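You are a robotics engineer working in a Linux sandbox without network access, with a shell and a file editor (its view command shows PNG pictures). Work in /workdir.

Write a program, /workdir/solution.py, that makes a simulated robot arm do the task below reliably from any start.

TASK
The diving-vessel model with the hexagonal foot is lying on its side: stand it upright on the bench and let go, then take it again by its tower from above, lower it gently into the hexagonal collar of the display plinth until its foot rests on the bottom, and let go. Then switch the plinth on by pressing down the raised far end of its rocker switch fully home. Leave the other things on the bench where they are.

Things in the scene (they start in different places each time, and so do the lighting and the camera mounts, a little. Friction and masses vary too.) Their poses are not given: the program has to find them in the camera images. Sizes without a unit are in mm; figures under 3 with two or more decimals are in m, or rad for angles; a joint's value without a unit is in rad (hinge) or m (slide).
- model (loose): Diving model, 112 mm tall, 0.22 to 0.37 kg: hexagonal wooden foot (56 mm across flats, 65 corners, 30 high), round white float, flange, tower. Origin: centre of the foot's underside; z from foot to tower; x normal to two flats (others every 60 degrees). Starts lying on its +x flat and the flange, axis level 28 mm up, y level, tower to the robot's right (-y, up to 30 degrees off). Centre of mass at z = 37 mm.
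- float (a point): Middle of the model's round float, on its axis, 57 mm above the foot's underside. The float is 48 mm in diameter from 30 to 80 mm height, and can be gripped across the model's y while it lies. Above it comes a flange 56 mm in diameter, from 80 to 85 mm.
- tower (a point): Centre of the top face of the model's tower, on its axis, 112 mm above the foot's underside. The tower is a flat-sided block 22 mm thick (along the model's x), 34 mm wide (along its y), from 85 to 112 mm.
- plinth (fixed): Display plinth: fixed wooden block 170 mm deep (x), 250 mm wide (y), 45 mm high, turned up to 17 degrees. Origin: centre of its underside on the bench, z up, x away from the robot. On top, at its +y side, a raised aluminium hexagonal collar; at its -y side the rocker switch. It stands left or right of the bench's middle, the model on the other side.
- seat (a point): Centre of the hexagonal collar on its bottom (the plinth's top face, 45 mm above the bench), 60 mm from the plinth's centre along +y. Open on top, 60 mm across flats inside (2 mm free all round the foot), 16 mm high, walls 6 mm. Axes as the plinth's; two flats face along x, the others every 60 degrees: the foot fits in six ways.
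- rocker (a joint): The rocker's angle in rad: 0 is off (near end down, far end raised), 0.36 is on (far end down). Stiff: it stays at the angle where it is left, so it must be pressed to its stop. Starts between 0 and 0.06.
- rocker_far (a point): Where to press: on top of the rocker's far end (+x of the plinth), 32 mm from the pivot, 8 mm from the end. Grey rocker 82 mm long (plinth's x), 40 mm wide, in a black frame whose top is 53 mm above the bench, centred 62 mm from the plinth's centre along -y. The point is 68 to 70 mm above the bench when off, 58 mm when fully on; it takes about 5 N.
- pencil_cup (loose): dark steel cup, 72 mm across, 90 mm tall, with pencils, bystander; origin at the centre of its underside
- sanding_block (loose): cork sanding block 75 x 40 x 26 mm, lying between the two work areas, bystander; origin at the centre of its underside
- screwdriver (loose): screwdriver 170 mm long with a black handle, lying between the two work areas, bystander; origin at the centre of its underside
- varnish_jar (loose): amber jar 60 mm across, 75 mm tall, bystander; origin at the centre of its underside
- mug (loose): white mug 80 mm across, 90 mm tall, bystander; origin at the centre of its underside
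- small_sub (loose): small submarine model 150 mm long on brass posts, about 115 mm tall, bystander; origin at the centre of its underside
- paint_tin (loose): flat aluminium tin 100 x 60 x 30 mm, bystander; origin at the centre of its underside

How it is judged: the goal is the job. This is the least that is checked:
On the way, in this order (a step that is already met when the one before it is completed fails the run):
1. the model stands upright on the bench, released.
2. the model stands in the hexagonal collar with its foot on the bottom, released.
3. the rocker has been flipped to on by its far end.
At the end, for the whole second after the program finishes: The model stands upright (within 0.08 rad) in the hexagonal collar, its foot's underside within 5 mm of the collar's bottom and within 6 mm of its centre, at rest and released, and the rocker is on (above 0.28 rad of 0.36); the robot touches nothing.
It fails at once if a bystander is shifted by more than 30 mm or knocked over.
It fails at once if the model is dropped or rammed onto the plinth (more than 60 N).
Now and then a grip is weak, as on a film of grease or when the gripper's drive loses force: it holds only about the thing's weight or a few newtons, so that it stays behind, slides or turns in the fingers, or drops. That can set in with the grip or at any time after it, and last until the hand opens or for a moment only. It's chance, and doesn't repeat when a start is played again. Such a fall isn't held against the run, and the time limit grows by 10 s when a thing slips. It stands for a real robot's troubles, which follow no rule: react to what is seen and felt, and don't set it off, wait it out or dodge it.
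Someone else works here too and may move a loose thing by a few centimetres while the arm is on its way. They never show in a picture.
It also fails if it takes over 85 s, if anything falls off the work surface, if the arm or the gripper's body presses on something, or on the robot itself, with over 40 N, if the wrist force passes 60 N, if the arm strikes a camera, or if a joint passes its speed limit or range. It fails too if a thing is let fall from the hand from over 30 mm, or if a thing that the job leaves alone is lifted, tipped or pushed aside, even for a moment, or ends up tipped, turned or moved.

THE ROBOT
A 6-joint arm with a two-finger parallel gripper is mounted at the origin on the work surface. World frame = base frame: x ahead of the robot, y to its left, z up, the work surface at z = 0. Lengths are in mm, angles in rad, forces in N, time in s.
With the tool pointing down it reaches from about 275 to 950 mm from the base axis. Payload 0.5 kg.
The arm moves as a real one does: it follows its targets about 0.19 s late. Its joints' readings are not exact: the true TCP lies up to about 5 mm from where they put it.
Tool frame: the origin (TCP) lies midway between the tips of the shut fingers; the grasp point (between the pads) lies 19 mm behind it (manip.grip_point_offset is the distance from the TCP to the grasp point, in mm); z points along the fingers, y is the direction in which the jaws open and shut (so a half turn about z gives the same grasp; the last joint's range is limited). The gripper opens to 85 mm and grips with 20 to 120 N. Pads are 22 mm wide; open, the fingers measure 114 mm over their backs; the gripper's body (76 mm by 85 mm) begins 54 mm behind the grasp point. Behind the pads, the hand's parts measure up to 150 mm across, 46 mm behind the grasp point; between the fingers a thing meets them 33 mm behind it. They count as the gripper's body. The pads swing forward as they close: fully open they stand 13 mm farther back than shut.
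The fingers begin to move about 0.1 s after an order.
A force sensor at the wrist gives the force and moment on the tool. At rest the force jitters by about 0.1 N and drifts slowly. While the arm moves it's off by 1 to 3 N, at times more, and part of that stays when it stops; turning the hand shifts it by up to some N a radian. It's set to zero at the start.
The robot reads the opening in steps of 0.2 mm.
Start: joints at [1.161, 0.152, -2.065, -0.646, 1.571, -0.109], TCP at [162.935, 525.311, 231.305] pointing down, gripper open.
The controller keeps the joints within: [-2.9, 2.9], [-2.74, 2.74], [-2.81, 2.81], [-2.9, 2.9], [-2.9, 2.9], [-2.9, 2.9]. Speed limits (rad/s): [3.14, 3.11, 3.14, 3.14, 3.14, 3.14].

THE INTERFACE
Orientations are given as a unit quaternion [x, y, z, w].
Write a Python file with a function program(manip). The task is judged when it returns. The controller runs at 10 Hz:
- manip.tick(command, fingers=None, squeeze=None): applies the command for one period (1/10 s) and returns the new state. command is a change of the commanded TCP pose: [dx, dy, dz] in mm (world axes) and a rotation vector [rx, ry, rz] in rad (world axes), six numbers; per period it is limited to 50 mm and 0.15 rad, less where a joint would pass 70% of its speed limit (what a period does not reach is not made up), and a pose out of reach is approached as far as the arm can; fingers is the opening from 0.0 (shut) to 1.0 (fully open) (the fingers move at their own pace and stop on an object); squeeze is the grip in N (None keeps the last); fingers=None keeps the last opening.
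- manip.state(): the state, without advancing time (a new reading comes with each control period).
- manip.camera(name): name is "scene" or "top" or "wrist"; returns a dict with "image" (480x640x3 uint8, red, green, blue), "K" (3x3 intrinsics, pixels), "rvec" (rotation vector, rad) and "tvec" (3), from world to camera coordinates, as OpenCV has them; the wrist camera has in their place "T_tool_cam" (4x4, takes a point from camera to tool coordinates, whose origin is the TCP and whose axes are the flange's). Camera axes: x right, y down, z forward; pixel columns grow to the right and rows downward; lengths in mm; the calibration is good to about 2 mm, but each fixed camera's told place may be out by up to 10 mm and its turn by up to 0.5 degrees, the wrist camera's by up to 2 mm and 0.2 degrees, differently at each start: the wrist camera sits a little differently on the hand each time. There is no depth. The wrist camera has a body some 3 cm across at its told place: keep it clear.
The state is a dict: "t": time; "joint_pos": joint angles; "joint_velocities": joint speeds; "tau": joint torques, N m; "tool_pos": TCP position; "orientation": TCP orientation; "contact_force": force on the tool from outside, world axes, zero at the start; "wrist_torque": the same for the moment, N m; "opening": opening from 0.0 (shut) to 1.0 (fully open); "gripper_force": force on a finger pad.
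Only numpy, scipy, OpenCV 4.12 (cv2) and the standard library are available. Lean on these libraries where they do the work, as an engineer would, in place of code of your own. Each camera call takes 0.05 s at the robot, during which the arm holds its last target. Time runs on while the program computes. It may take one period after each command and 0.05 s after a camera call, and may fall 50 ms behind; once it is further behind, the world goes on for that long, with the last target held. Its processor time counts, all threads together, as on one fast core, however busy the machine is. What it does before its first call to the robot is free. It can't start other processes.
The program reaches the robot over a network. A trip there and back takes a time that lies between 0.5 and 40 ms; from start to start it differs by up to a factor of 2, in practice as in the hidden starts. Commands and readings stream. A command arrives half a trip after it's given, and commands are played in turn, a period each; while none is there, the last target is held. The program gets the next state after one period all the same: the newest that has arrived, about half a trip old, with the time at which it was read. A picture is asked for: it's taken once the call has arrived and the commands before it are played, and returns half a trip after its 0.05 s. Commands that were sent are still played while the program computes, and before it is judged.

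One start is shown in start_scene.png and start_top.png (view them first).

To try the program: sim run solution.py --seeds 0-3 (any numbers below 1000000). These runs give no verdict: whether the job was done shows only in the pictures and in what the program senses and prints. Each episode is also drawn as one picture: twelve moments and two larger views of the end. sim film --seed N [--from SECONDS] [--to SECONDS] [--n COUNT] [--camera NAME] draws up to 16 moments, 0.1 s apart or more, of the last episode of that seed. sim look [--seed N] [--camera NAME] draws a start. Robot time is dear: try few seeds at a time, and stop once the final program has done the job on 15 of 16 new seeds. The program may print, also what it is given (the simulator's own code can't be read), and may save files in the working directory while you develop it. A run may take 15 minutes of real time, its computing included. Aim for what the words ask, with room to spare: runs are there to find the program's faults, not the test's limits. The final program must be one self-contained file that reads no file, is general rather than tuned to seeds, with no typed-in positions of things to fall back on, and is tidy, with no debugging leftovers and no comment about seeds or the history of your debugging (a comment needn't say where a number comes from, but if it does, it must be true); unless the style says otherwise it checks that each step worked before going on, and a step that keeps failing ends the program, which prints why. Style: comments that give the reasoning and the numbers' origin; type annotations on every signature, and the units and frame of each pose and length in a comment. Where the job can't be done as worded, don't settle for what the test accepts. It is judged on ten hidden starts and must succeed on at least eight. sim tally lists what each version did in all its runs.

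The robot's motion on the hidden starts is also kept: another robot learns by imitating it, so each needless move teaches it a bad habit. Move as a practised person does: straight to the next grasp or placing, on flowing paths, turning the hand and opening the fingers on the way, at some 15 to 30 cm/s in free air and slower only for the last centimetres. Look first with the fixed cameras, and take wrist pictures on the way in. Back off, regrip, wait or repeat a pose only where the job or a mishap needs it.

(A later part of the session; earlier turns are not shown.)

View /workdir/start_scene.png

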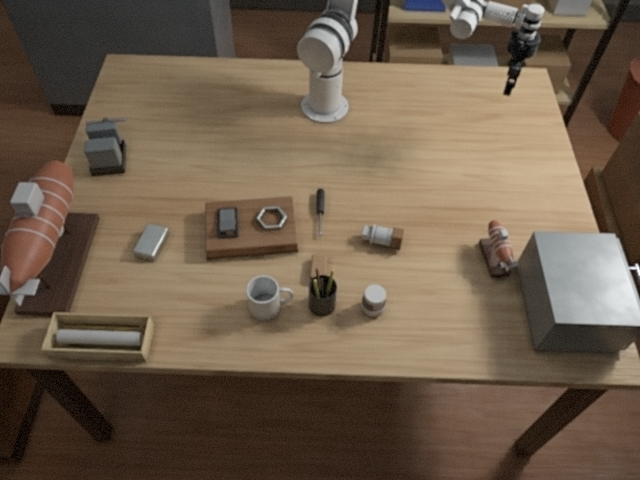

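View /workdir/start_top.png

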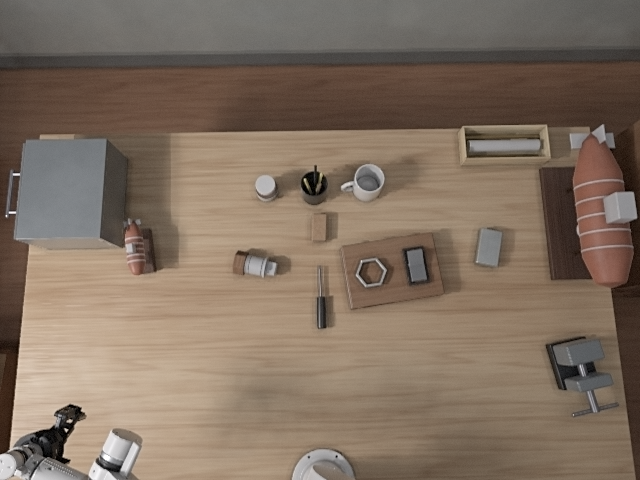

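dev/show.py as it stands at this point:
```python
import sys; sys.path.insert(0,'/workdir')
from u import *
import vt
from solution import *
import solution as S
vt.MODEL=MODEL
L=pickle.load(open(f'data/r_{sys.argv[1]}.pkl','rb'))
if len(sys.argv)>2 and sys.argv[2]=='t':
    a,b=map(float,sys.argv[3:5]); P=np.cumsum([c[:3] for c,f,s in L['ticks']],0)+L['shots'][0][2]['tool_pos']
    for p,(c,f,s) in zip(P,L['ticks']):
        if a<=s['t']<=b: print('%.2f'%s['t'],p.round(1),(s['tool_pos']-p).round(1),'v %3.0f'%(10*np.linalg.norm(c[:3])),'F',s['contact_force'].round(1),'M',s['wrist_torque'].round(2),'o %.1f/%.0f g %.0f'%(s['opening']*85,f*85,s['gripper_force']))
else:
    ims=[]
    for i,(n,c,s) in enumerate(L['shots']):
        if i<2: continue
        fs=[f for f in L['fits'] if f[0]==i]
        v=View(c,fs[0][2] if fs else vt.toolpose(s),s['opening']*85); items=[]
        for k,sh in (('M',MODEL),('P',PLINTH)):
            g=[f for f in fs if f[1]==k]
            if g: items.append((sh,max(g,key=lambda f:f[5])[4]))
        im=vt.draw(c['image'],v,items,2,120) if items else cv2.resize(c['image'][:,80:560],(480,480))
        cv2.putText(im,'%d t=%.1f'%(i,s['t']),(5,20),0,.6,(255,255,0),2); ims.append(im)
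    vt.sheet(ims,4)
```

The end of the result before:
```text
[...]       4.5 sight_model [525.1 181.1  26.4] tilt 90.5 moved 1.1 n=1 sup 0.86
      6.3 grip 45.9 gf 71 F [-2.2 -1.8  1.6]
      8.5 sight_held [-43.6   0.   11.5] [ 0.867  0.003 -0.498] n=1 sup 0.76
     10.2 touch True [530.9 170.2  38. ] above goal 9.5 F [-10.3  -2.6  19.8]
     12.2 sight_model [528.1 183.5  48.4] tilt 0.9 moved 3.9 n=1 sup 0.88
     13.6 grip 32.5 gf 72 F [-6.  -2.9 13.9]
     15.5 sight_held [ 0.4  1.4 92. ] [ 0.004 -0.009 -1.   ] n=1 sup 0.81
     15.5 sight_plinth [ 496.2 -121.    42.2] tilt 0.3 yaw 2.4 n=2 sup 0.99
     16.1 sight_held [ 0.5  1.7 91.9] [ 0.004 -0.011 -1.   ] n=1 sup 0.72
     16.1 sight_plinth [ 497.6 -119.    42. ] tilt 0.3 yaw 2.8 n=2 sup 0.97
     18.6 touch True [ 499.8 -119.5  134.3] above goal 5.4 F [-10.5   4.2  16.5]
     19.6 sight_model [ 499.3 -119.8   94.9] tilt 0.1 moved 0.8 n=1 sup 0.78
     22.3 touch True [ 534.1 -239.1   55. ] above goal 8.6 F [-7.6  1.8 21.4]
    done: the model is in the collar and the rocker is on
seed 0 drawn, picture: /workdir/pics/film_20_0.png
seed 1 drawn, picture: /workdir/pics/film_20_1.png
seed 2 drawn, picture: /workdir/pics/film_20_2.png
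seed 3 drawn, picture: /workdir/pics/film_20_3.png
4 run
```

```bash
cd /workdir; python3 dev/show.py 06273 t 5.5 7.5; echo;  python3 dev/show.py 06273 t 30 31.4; echo;  python3 dev/show.py 06273 t 43.3 44.7; echo; python3 dev/show.py 06273 t 50.5 54.4; echo; python3 dev/show.py 30896 t 15.3 23; python3 dev/show.py 87564
```

View /workdir/pics/a.png

View /workdir/pics/film_20_2.png

```text
5.56 [ 574.  -179.8   13.3] [ 0.9 -2.7  6.2] v  21 F [ 0.5 -5.9 -1.2] M [-0.53 -0.08 -0.04] o 84.9/85 g 0
5.66 [ 573.9 -179.5   12.7] [ 0.5 -1.2  3.7] v   7 F [ 0.5 -5.8 -1.7] M [-0.54 -0.08 -0.04] o 84.9/85 g 0
5.76 [ 573.9 -179.5   12.7] [ 0.3 -0.2  1.9] v   0 F [ 0.5 -6.4 -1.7] M [-0.54 -0.09 -0.04] o 84.9/85 g 0
5.86 [ 573.9 -179.5   12.7] [0.3 0.2 1.2] v   0 F [ 0.4 -6.  -1.9] M [-0.54 -0.09 -0.04] o 84.9/0 g 0
5.96 [ 573.9 -179.5   12.7] [0.4 0.3 1. ] v   0 F [ 0.5 -6.  -1.9] M [-0.54 -0.09 -0.04] o 76.1/0 g 0
6.06 [ 573.9 -179.5   12.7] [0.3 0.4 1. ] v   0 F [ 0.5 -6.  -1.9] M [-0.54 -0.08 -0.04] o 62.4/0 g 0
6.16 [ 573.9 -179.5   12.7] [0.2 0.3 0.8] v   0 F [-2.9 -6.4  4.2] M [-0.37  0.87  0.46] o 47.5/0 g 4
6.26 [ 573.9 -179.5   12.7] [0.6 0.1 1.1] v   0 F [-4.9 -8.8 11.9] M [0.25 1.19 0.68] o 45.9/0 g 72
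6.36 [ 573.9 -179.5   12.7] [0.6 0.1 1.1] v   0 F [-4.8 -8.7 11.9] M [0.26 1.19 0.67] o 45.9/0 g 72
6.46 [ 573.9 -179.5   13.9] [ 0.6  0.1 -0.2] v  12 F [-4.8 -8.8 11.9] M [0.27 1.19 0.68] o 45.9/0 g 72
6.56 [ 573.9 -179.5   17.6] [ 0.6  0.1 -3.9] v  37 F [-4.7 -8.8 11.9] M [0.26 1.2  0.67] o 45.9/0 g 72
6.66 [ 573.9 -179.5   23.8] [  0.6   0.1 -10. ] v  62 F [-0.8 -9.2  5. ] M [-0.42  0.39  0.27] o 45.9/0 g 72
6.76 [ 573.9 -179.5   32.4] [ -1.3   1.3 -17.8] v  86 F [-0.1 -5.8 -6. ] M [-0.89 -0.15 -0.03] o 45.9/0 g 72
6.86 [ 573.9 -179.7   41.2] [ -1.9   1.8 -20.7] v  88 F [ 0.9 -6.2 -4.9] M [-0.9  -0.17 -0.04] o 45.9/0 g 72
6.96 [ 572.1 -177.9   20.5] [ 1.7 -0.7 10.3] v 209 F [-0.3 -6.4 -4.1] M [-0.85 -0.15 -0.04] o 45.9/0 g 72
7.06 [ 572.1 -177.9   20.5] [ 2.8 -0.9 14.3] v   0 F [-1.  -5.7 -4.6] M [-0.81 -0.04  0.01] o 45.9/0 g 72
7.16 [ 572.1 -177.9   20.5] [ 1.8 -0.4  8.9] v   0 F [ 0.8 -4.9 -3.7] M [-0.9  -0.18 -0.04] o 45.9/0 g 72
7.26 [ 572.1 -177.9   20.5] [0.1 0.6 3.2] v   0 F [ 0.1 -5.4 -6.3] M [-0.92 -0.16 -0.03] o 45.9/0 g 72
7.36 [ 572.1 -177.9   20.5] [-0.2  0.8  1.3] v   0 F [ 0.3 -6.3 -5.4] M [-0.91 -0.17 -0.04] o 45.9/0 g 72
7.46 [ 572.1 -177.9   20.5] [-0.1  0.8  1.1] v   0 F [ 0.3 -6.2 -5.3] M [-0.9  -0.18 -0.05] o 45.9/0 g 72

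30.07 [ 570.4 -176.1   12.5] [0.3 0.4 0.9] v   0 F [ 0.3 -5.9 -1.6] M [-0.53 -0.08 -0.03] o 62.4/0 g 0
30.17 [ 570.4 -176.1   12.5] [0.2 0.3 0.8] v   0 F [-2.2 -6.4  4.5] M [-0.38  0.84  0.44] o 47.5/0 g 4
30.27 [ 570.4 -176.1   12.5] [0.7 0.1 1.1] v   0 F [-5.  -8.4 12.2] M [0.26 1.22 0.68] o 45.9/0 g 72
30.37 [ 570.4 -176.1   12.5] [0.6 0.1 1. ] v   0 F [ 0.4 -8.6  1.1] M [-0.62 -0.01  0.11] o 45.9/0 g 73
30.47 [ 570.4 -176.1   13.8] [ 0.5  0.3 -0.4] v  12 F [ 1.1 -6.5 -2.2] M [-0.64 -0.18 -0.09] o 47.0/0 g 21
30.57 [ 570.4 -176.1   17.5] [ 0.5  0.3 -4.1] v  37 F [ 1.1 -6.3 -2.6] M [-0.67 -0.22 -0.09] o 47.2/0 g 17
30.67 [ 570.4 -176.1   23.7] [  0.2   0.6 -10.3] v  62 F [ 2.1 -7.2 -0.8] M [-0.62 -0.37 -0.2 ] o 47.2/0 g 17
30.77 [ 570.4 -176.1   32.4] [ -1.1   1.4 -17.2] v  87 F [ 0.  -4.7 -3.8] M [-0.61 -0.23 -0.11] o 47.2/0 g 16
30.87 [ 570.4 -176.2   41.1] [ -1.    1.4 -19. ] v  88 F [-1.2 -5.7 -2.9] M [-0.62  0.03  0.03] o 47.2/0 g 11
30.97 [ 570.4 -176.8   47.7] [ -0.1   1.3 -15.9] v  66 F [-3.5 -6.7  4.7] M [-0.13  0.6   0.26] o 44.7/0 g 15
31.07 [ 570.5 -177.6   52. ] [ 1.8  0.5 -9.1] v  44 F [-6.5 -8.1 17.8] M [0.75 1.41 0.49] o 33.3/0 g 15
31.17 [ 570.5 -177.6   52. ] [ 2.6 -0.6 -1.8] v   0 F [-1.9 -6.8  5.1] M [-0.12  0.48  0.14] o 17.4/0 g 4
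31.27 [ 570.5 -177.6   52. ] [0.7 1.1 0.4] v   0 F [ 0.4 -5.  -1.9] M [-0.44 -0.05 -0.04] o 1.5/0 g 0
31.37 [ 570.6 -177.9   53.4] [-0.3  1.8 -1.1] v  15 F [-0.  -6.2 -1.2] M [-0.45 -0.06 -0.05] o 0.0/0 g 0

43.33 [ 572.7 -182.1   86.6] [0.9 0.3 1.8] v   0 F [-0.5 -6.7  0.4] M [-0.21  0.02 -0.06] o 61.9/62 g 0
43.43 [ 572.7 -182.1   86.6] [0.6 0.4 1.4] v   0 F [-0.6 -6.7 -0.1] M [-0.22  0.03 -0.07] o 61.9/0 g 0
43.53 [ 572.7 -182.1   86.6] [0.5 0.4 1.3] v   0 F [-0.7 -6.7 -0. ] M [-0.22  0.02 -0.07] o 52.6/0 g 0
43.63 [ 572.7 -182.1   86.6] [0.4 0.4 1. ] v   0 F [-0.6 -6.8 -0. ] M [-0.22  0.03 -0.07] o 37.7/0 g 0
43.73 [ 572.7 -182.1   86.6] [0.8 0.3 1.4] v   0 F [-4.2 -5.5 10.6] M [ 0.05  1.31 -0.1 ] o 32.3/0 g 73
43.83 [ 572.7 -182.1   86.6] [0.8 0.3 1.4] v   0 F [-0.9 -6.3  5.7] M [-0.24  0.29 -0.08] o 32.3/0 g 72
43.93 [ 572.7 -182.1   88.9] [ 0.6  0.4 -1.2] v  23 F [-1.2 -6.9  0.1] M [-0.24  0.26 -0.07] o 33.5/0 g 16
44.03 [ 572.7 -182.1   96. ] [ 0.5  0.4 -8.3] v  70 F [-0.6 -7.2  0.8] M [-0.26  0.16 -0.07] o 33.7/0 g 11
44.13 [ 572.7 -182.1  107.7] [ -0.7   1.  -20.1] v 117 F [ 1.2 -6.4 -1.5] M [-0.26 -0.38 -0.06] o 33.7/0 g 10
44.23 [ 572.8 -179.6  123.1] [ -2.3  -0.8 -30. ] v 155 F [ 1.9 -6.8 -0.9] M [-0.26 -0.25 -0.06] o 33.7/0 g 8
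44.33 [ 573.2 -172.1  138.6] [ -3.5  -7.9 -33.6] v 172 F [-2.  -6.9 -2.6] M [-0.24 -0.11 -0.05] o 33.5/0 g 8
44.43 [ 573.9 -159.6  151.8] [ -3.7 -19.6 -31.1] v 182 F [-1.6 -4.8 -0.6] M [-0.28  0.03 -0.07] o 21.0/0 g 0
44.53 [ 573.9 -159.6  151.8] [ -3.  -13.3 -16.1] v   0 F [ 0.3 -6.3  0.9] M [-0.22  0.03 -0.07] o 4.9/0 g 0
44.63 [ 573.9 -159.6  151.8] [-1.6 -6.1 -4.7] v   0 F [ 0.8 -8.1  0. ] M [-0.21  0.03 -0.07] o 0.0/0 g 0

50.56 [594.  226.5 184.2] [ -2.9 -45.8   3.8] v 220 F [ 0.1 -6.6 -4. ] M [-0.22  0.   -0.06] o 32.3/0 g 70
50.74 [595.1 245.7 183.5] [ -1.8 -28.8   4.5] v 192 F [ 1.  -4.7 -1.9] M [-0.07 -0.   -0.06] o 32.3/0 g 70
50.84 [596.  259.4 181.3] [ -2.  -30.3   5.4] v 139 F [-1.6 -5.8 -2.5] M [-0.26  0.01 -0.07] o 32.3/0 g 70
50.94 [596.8 267.5 178. ] [ -1.6 -23.8   7.1] v  89 F [-0.5 -5.9 -3.9] M [-0.18 -0.01 -0.07] o 32.3/0 g 70
51.04 [597.6 270.2 173.3] [ -1.3 -13.6   9. ] v  54 F [ 0.5 -6.3 -3.7] M [-0.13 -0.03 -0.06] o 32.3/0 g 70
51.14 [598.3 270.1 168.4] [-2.  -5.5  9.5] v  50 F [-0.4 -5.6 -3.6] M [-0.14  0.02 -0.07] o 32.3/0 g 70
51.33 [598.9 270.  164.2] [-0.3 -0.3  7.3] v  43 F [ 0.7 -6.8 -3.5] M [-0.24 -0.01 -0.07] o 32.3/0 g 70
51.42 [599.3 269.9 160.8] [0.9 1.2 9.5] v  34 F [ 0.6 -6.4 -3.1] M [-0.24 -0.   -0.07] o 32.3/0 g 70
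51.52 [598.8 269.4 158.4] [2.  2.8 9.4] v  26 F [ 0.9 -6.6 -3.2] M [-0.22 -0.03 -0.07] o 32.3/0 g 70
51.62 [598.3 268.5 156.7] [1.2 3.8 6.6] v  20 F [ 0.6 -6.5 -3.4] M [-0.24  0.   -0.06] o 32.3/0 g 70
51.73 [598.9 268.  155.3] [-0.5  3.9  4.5] v  16 F [-0.1 -6.9 -3.5] M [-0.24  0.02 -0.07] o 32.3/0 g 70
51.83 [599.5 267.7 153.9] [-1.2  2.9  4. ] v  16 F [ 0.7 -7.  -3.5] M [-0.25  0.01 -0.06] o 32.3/0 g 70
51.92 [599.6 267.7 152.5] [-0.6  1.9  4. ] v  14 F [-0.2 -6.5 -4. ] M [-0.26  0.   -0.07] o 32.3/0 g 70
52.02 [599.6 267.8 151.1] [-0.2  1.   3.8] v  14 F [ 0.3 -6.8 -3.7] M [-0.27  0.   -0.08] o 32.3/0 g 70
52.12 [599.8 268.1 149.7] [-0.   0.4  3.7] v  14 F [ 0.2 -6.5 -3.7] M [-0.26  0.01 -0.07] o 32.3/0 g 70
52.23 [599.8 268.3 148.3] [0.  0.3 3.6] v  14 F [ 0.4 -6.1 -3.9] M [-0.26 -0.01 -0.07] o 32.3/0 g 70
52.33 [599.8 268.5 147. ] [0.2 0.2 3.6] v  14 F [ 0.1 -6.9 -3.7] M [-0.25  0.   -0.07] o 32.3/0 g 70
52.42 [599.8 268.6 145.6] [0.2 0.  3.6] v  14 F [ 0.2 -7.2 -3.2] M [-0.25  0.01 -0.07] o 32.3/0 g 70
52.52 [599.8 268.8 144.2] [ 0.4 -0.2  3.6] v  14 F [ 0.5 -7.3 -3.5] M [-0.26 -0.   -0.07] o 32.3/0 g 70
52.62 [599.8 268.9 142.8] [ 0.6 -0.4  3.6] v  14 F [ 0.7 -6.8 -3.4] M [-0.25 -0.01 -0.07] o 32.3/0 g 70
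52.73 [599.7 269.1 141.4] [ 0.8 -0.7  3.7] v  14 F [ 0.5 -6.3 -3.9] M [-0.25 -0.   -0.07] o 32.3/0 g 70
52.83 [599.6 269.2 140. ] [ 1.  -0.9  3.7] v  14 F [ 0.9 -6.9 -3.8] M [-0.25 -0.01 -0.07] o 32.3/0 g 70
52.92 [599.5 269.4 138.6] [ 1.2 -1.1  3.8] v  14 F [ 0.7 -7.  -3.3] M [-0.24 -0.01 -0.07] o 32.3/0 g 70
53.02 [599.5 269.5 137.3] [ 1.  -1.4  3.4] v  13 F [ 0.5 -6.9 -3.6] M [-0.27 -0.01 -0.08] o 32.3/0 g 70
53.12 [599.5 269.7 136.2] [ 0.7 -1.   3.2] v  12 F [ 0.2 -6.4 -3.2] M [-0.23 -0.   -0.06] o 32.3/0 g 70
53.23 [599.6 269.6 135.2] [ 0.4 -0.2  2.9] v  10 F [ 1.  -7.  -3.4] M [-0.24 -0.02 -0.07] o 32.3/0 g 70
53.33 [599.7 269.3 134.4] [0.1 0.5 2.6] v   9 F [ 0.4 -6.4 -3.3] M [-0.24 -0.01 -0.07] o 32.3/0 g 70
53.42 [599.9 269.  133.7] [0.  0.9 2.4] v   8 F [ 0.3 -6.4 -3.4] M [-0.24 -0.   -0.07] o 32.3/0 g 70
53.52 [600.  268.8 132.9] [-0.1  1.1  2.3] v   8 F [ 0.4 -6.9 -3.4] M [-0.24 -0.01 -0.07] o 32.3/0 g 70
53.62 [600.1 268.5 132.2] [-0.2  1.4  2.3] v   8 F [ 0.5 -6.5 -3.6] M [-0.23 -0.   -0.06] o 32.3/0 g 70
53.73 [600.2 268.3 131.5] [-0.3  1.6  2.3] v   8 F [ 0.3 -6.9 -3.6] M [-0.25  0.   -0.07] o 32.3/0 g 70
53.83 [600.3 268.  130.8] [-0.1  2.   2.7] v   8 F [-1.7 -7.   0.2] M [-0.28  0.43 -0.1 ] o 32.3/0 g 70
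53.92 [600.3 267.7 130. ] [0.2 2.5 3.3] v   8 F [-2.9 -6.6  4. ] M [-0.34  0.82 -0.12] o 32.3/0 g 71
54.02 [600.5 270.1 133.3] [ 0.4  0.2 -0. ] v  41 F [-4.6 -6.6  7.6] M [-0.39  1.15 -0.13] o 32.5/0 g 71
54.12 [600.5 270.1 133.3] [ 0.4  0.2 -0. ] v   0 F [-4.5 -6.7  7.6] M [-0.4   1.14 -0.12] o 32.5/62 g 71
54.23 [600.5 270.1 133.3] [ 0.4 -0.2 -0.2] v   0 F [ 0.2 -7.1 -0.9] M [-0.27  0.02 -0.06] o 42.0/62 g 0
54.33 [600.5 270.1 133.3] [ 0.4 -0.2 -0.2] v   0 F [ 0.3 -6.7  0. ] M [-0.23 -0.   -0.06] o 56.7/62 g 0

15.30 [505.3 -79.9 184.1] [ 5.3 49.3  0.2] v 230 F [-1.7 -3.2 -3.6] M [ 0.01  0.02 -0.01] o 32.3/0 g 70
15.48 [ 503.6 -100.   183.4] [ 2.4 32.1  0.3] v 202 F [-0.4 -1.8 -2.7] M [-0.09  0.02  0.01] o 32.3/0 g 70
15.58 [ 502.3 -114.1  181.3] [ 1.5 33.3  2.2] v 144 F [-1.5  0.4 -4.6] M [ 0.08  0.02 -0.01] o 32.3/0 g 70
15.68 [ 501.  -122.1  177.8] [ 1.4 25.9  6.3] v  88 F [ 0.2 -0.7 -3.5] M [-0.02  0.01 -0.  ] o 32.3/0 g 70
15.78 [ 500.  -123.9  172.9] [ 1.6 14.2  9.5] v  53 F [-0.7 -1.9 -4. ] M [-0.07  0.02  0.  ] o 32.3/0 g 70
15.88 [ 499.  -122.6  167.7] [ 2.3  4.4 11.1] v  55 F [-1.2 -2.  -4.1] M [-0.06  0.03 -0.  ] o 32.3/0 g 70
16.06 [ 498.1 -121.5  163.2] [ 3.9 -1.   9.6] v  47 F [-2.  -1.3 -4.5] M [-0.01 -0.01  0.  ] o 32.3/0 g 70
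16.16 [ 497.7 -120.8  159.7] [ 2.7 -1.2  9.2] v  36 F [-1.2 -0.8 -3.7] M [ 0.01  0.01 -0.  ] o 32.3/0 g 70
16.26 [ 496.4 -120.3  157.2] [ 2.7 -1.3  7.8] v  29 F [-0.9 -0.9 -2.6] M [ 0.01  0.   -0.  ] o 32.3/0 g 70
16.36 [ 496.5 -120.3  155.5] [ 1.3 -1.   5.8] v  17 F [-1.3 -1.7 -3.5] M [ 0.01  0.01 -0.01] o 32.3/0 g 70
16.46 [ 497.  -120.1  154. ] [-0.2 -0.9  4.4] v  15 F [-1.5 -1.3 -3.5] M [ 0.02  0.03 -0.  ] o 32.3/0 g 70
16.56 [ 497.2 -119.8  152.6] [-0.4 -1.1  3.9] v  15 F [-1.  -1.1 -3.6] M [0.01 0.01 0.  ] o 32.3/0 g 70
16.66 [ 497.4 -119.6  151.2] [-0.4 -1.3  3.9] v  15 F [-1.3 -1.1 -3.3] M [ 0.    0.   -0.01] o 32.3/0 g 70
16.76 [ 497.7 -119.3  149.8] [-0.5 -1.3  3.8] v  15 F [-1.  -1.4 -3.6] M [ 0.01  0.01 -0.01] o 32.3/0 g 70
16.86 [ 497.9 -119.1  148.3] [-0.4 -0.9  3.7] v  14 F [-1.2 -0.8 -3.8] M [0.02 0.01 0.  ] o 32.3/0 g 70
16.96 [ 498.  -119.2  146.9] [-0.3 -0.4  3.7] v  14 F [-1.1 -0.5 -3. ] M [ 0.02  0.01 -0.01] o 32.3/0 g 70
17.06 [ 498.2 -119.3  145.5] [-0.2  0.1  3.7] v  14 F [-0.9 -0.5 -3.1] M [ 0.03 -0.    0.  ] o 32.3/0 g 70
17.16 [ 498.2 -119.3  144.1] [-0.1  0.4  3.6] v  14 F [-0.7 -0.6 -3.9] M [0.01 0.   0.  ] o 32.3/0 g 70
17.26 [ 498.3 -119.4  142.6] [0.  0.6 3.6] v  14 F [-0.8 -1.2 -4.1] M [ 0.02  0.   -0.  ] o 32.3/0 g 70
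17.36 [ 498.4 -119.5  141.2] [0.1 0.7 3.6] v  14 F [-1.1 -1.3 -3.3] M [ 0.01  0.02 -0.  ] o 32.3/0 g 70
17.46 [ 498.4 -119.6  139.8] [0.1 0.8 3.6] v  14 F [-1.1 -1.2 -3.8] M [ 0.01  0.01 -0.  ] o 32.3/0 g 70
17.56 [ 498.5 -119.6  138.5] [0.2 1.  3.5] v  13 F [-1.4 -1.  -3.4] M [ 0.01  0.01 -0.01] o 32.3/0 g 70
17.66 [ 498.5 -119.7  137.3] [0.2 1.1 3.3] v  12 F [-0.8 -1.5 -3.5] M [ 0.    0.01 -0.  ] o 32.3/0 g 70
17.76 [ 498.5 -119.8  136.3] [0.3 1.2 3. ] v  10 F [-0.5 -1.  -3.3] M [ 0.01  0.01 -0.  ] o 32.3/0 g 70
17.86 [ 498.5 -119.9  135.5] [0.4 1.4 2.6] v   8 F [-1.3 -0.4 -3.5] M [0.01 0.01 0.  ] o 32.3/0 g 70
17.96 [ 498.5 -120.   134.8] [0.4 1.5 2.3] v   7 F [-1.2 -1.  -3.4] M [ 0.    0.01 -0.  ] o 32.3/0 g 70
18.06 [ 498.4 -120.2  134. ] [0.5 1.6 2.2] v   7 F [-1.2 -1.1 -3.6] M [ 0.01  0.01 -0.01] o 32.3/0 g 70
18.16 [ 498.4 -120.3  133.3] [0.5 1.8 2.2] v   7 F [-0.7 -1.7 -3.2] M [0.01 0.01 0.  ] o 32.3/0 g 70
18.26 [ 498.4 -120.4  132.6] [0.6 1.8 2.2] v   7 F [-0.5 -0.9 -3.5] M [ 0.02 -0.    0.  ] o 32.3/0 g 70
18.36 [ 498.3 -120.5  131.9] [0.7 1.5 2.4] v   7 F [-2.5  0.2  1.4] M [ 0.24  0.4  -0.  ] o 32.3/0 g 71
18.46 [ 498.2 -120.4  131.1] [1.1 1.1 3.2] v   7 F [-8.   3.1 11.2] M [ 0.96  1.74 -0.03] o 32.3/0 g 72
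18.56 [ 499.4 -119.3  134.3] [ 0.4 -0.2 -0. ] v  36 F [-10.5   4.2  16.5] M [ 1.24  2.41 -0.03] o 32.3/0 g 73
18.66 [ 499.4 -119.3  134.3] [ 0.5 -0.3 -0.1] v   0 F [-4.2  1.   6.5] M [ 0.46  0.87 -0.03] o 32.3/62 g 71
18.76 [ 499.4 -119.3  134.3] [ 0.3 -0.3 -0.2] v   0 F [-1.8 -0.3 -1.8] M [ 0.05  0.07 -0.  ] o 42.0/62 g 0
18.86 [ 499.4 -119.3  134.3] [ 0.  -0.2 -0.4] v   0 F [-1.1 -0.7 -0.5] M [0.   0.03 0.01] o 56.7/62 g 0
18.96 [ 499.4 -119.3  135.6] [-0.4 -0.2 -1.9] v  12 F [-0.7 -0.9 -0.1] M [-0.  0.  0.] o 61.9/62 g 0
19.06 [ 499.4 -119.3  139.3] [-0.9 -0.1 -6. ] v  38 F [-0.7 -1.1 -0.2] M [-0.    0.    0.01] o 61.9/62 g 0
19.16 [ 499.4 -119.3  145.6] [ -1.7   0.2 -11.6] v  62 F [-0.7 -1.  -1.1] M [-0.01  0.   -0.01] o 61.9/62 g 0
19.26 [ 499.4 -119.3  154.3] [ -2.3   0.3 -16.6] v  88 F [-1.1 -1.3  0. ] M [-0.01  0.02 -0.  ] o 61.9/62 g 0
19.36 [ 500.1 -121.5  163.6] [ -2.1   2.3 -18.4] v  95 F [-1.3 -2.2 -0. ] M [-0.01  0.02 -0.  ] o 61.9/62 g 0
19.46 [ 502.1 -128.3  171.3] [ -2.9   8.7 -16.9] v 105 F [-1.3 -1.1 -0.6] M [-0.01  0.02  0.  ] o 61.9/62 g 0
19.64 [ 505.3 -138.8  175.8] [-2.5 15.3 -6.4] v 118 F [-0.4 -0.6  0.6] M [0.01 0.   0.  ] o 61.9/62 g 0
19.74 [ 509.4 -152.3  175.1] [-5.7 23.7 -2.6] v 141 F [-0.7 -0.5  0. ] M [ 0.03  0.01 -0.  ] o 61.9/0 g 0
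19.84 [ 513.6 -166.6  170.1] [-7.3 28.1  6.8] v 157 F [ 0.1 -1.9  0. ] M [ 0.02  0.03 -0.  ] o 52.6/0 g 0
19.94 [ 517.5 -179.3  161.5] [-6.7 28.  17. ] v 159 F [-3.  -1.8  1.3] M [-0.    0.01  0.  ] o 37.7/0 g 0
20.04 [ 521.1 -191.3  151.1] [-7.2 26.9 22.4] v 163 F [-1.8 -1.  -0.3] M [-0.01  0.02 -0.  ] o 22.7/0 g 0
20.14 [ 524.7 -203.3  140.6] [-7.2 26.  24.8] v 163 F [-1.8 -2.  -1.5] M [-0.    0.01 -0.01] o 7.8/0 g 0
20.24 [ 528.3 -215.4  130.2] [-7.3 25.8 25.5] v 163 F [-0.8 -1.8 -0.6] M [-0.  0.  0.] o 0.0/0 g 0
20.34 [ 531.5 -225.9  119.7] [-6.9 24.2 25.7] v 152 F [-1.6 -0.7 -0.8] M [-0.01  0.01 -0.01] o 0.0/0 g 0
20.44 [ 533.7 -233.4  109.1] [-5.5 20.1 26. ] v 132 F [-1.5 -2.1 -0.4] M [-0.02 -0.    0.  ] o 0.0/0 g 0
20.54 [ 535.1 -237.9   98.3] [-3.8 14.4 26.2] v 118 F [ 0.3 -2.3  0.7] M [-0.02  0.   -0.  ] o 0.0/0 g 0
20.64 [ 535.5 -239.4   88.3] [-1.9  8.2 25.6] v 101 F [-0.8 -1.6 -1.1] M [-0.03 -0.    0.  ] o 0.0/0 g 0
20.74 [ 536.3 -241.4   80.1] [-1.2  5.4 23.2] v  85 F [-2.2 -2.7 -0.5] M [-0.02 -0.   -0.01] o 0.0/0 g 0
20.84 [ 535.9 -241.3   74. ] [ 0.   2.8 19. ] v  61 F [-0.4 -2.2  0.8] M [-0.02  0.   -0.01] o 0.0/0 g 0
20.94 [ 535.5 -240.7   70.2] [ 0.6  0.7 13.4] v  39 F [ 0.  -1.   0.5] M [-0.01  0.01 -0.  ] o 0.0/0 g 0
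21.04 [ 535.6 -240.7   67.7] [0.9 0.1 9.3] v  25 F [-1.4 -0.8 -1.1] M [-0.01  0.   -0.01] o 0.0/0 g 0
21.14 [ 535.2 -240.4   65.7] [ 1.8 -0.5  7.5] v  21 F [-0.3 -0.9 -0.2] M [-0.01  0.   -0.01] o 0.0/0 g 0
21.24 [ 534.6 -239.8   63.9] [ 2.9 -1.4  6.9] v  20 F [-1.1 -0.8 -0.2] M [-0.01  0.01 -0.01] o 0.0/0 g 0
21.34 [ 534.1 -239.4   62. ] [ 3.4 -1.8  6.7] v  20 F [-0.9 -1.1 -0.7] M [-0.02 -0.    0.  ] o 0.0/0 g 0
21.44 [ 533.7 -239.    60.3] [ 3.2 -1.8  6.4] v  18 F [-0.7 -0.7  4. ] M [-0.   -0.09  0.  ] o 0.0/0 g 2
21.54 [ 533.5 -238.7   58.9] [ 3.5 -2.   6.8] v  15 F [ 1.5 -1.8  4.9] M [-0.14 -0.56 -0.01] o 0.0/0 g 3
21.64 [ 533.5 -238.4   57.6] [ 3.  -2.   6.2] v  13 F [ 1.8 -1.9  4.9] M [-0.15 -0.52 -0.01] o 0.0/0 g 3
21.74 [ 533.5 -238.2   56.7] [ 2.5 -2.   5.6] v  10 F [ 2.1 -2.   5. ] M [-0.15 -0.51 -0.01] o 0.0/0 g 2
21.84 [ 533.5 -238.    55.8] [ 1.6 -1.6  4.4] v   9 F [ 1.1 -2.4  5.1] M [-0.21 -0.39 -0.01] o 0.0/0 g 2
21.94 [ 533.7 -238.1   54.9] [ 0.6 -1.1  3.5] v   9 F [ 1.  -2.1  4.8] M [-0.21 -0.42 -0.01] o 0.0/0 g 2
22.04 [ 534.2 -238.2   54.1] [-0.3 -0.7  3. ] v  10 F [ 1.6 -2.1  4.4] M [-0.2  -0.42 -0.  ] o 0.0/0 g 3
22.14 [ 534.7 -238.3   53.2] [-0.7 -0.6  2.9] v  10 F [ 0.5 -2.7  6.1] M [-0.22 -0.2   0.  ] o -0.0/0 g 3
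22.24 [ 535.  -238.4   52.4] [-1.1 -0.6  2.8] v   9 F [-1.5 -1.6 11.8] M [-0.08  0.2  -0.  ] o -0.0/0 g 6
22.34 [ 534.  -239.    55.2] [ 0.1 -0.1 -0.3] v  31 F [-7.6  1.8 21.4] M [ 0.48  1.42 -0.03] o 0.0/0 g 10
22.44 [ 534.  -239.    56.6] [ 0.1 -0.1 -1.6] v  14 F [-7.6  2.  21.4] M [ 0.58  1.46 -0.03] o 0.0/0 g 10
22.54 [ 534.1 -239.    60.6] [-0.  -0.1 -5.7] v  41 F [-7.4  2.3 21.4] M [ 0.64  1.41 -0.03] o 0.0/0 g 10
22.64 [ 534.3 -239.1   67.4] [ -0.5   0.1 -12.1] v  68 F [ 2.3 -2.5  4.7] M [-0.24 -0.46  0.01] o -0.0/0 g 2
22.74 [ 534.6 -239.1   76.9] [ -2.9   1.4 -20.4] v  95 F [ 0.1 -0.6 -0.9] M [-0.    0.01 -0.  ] o 0.0/0 g 0
22.84 [ 534.9 -239.2   87.7] [ -3.7   1.8 -24.5] v 108 F [-0.3 -1.2 -0.8] M [-0.01 -0.02 -0.01] o 0.0/0 g 0
22.94 [ 535.2 -239.3   97.2] [ -4.3   2.  -24. ] v  95 F [-0.7 -1.5  1.3] M [-0.    0.01 -0.01] o 0.0/0 g 0
```

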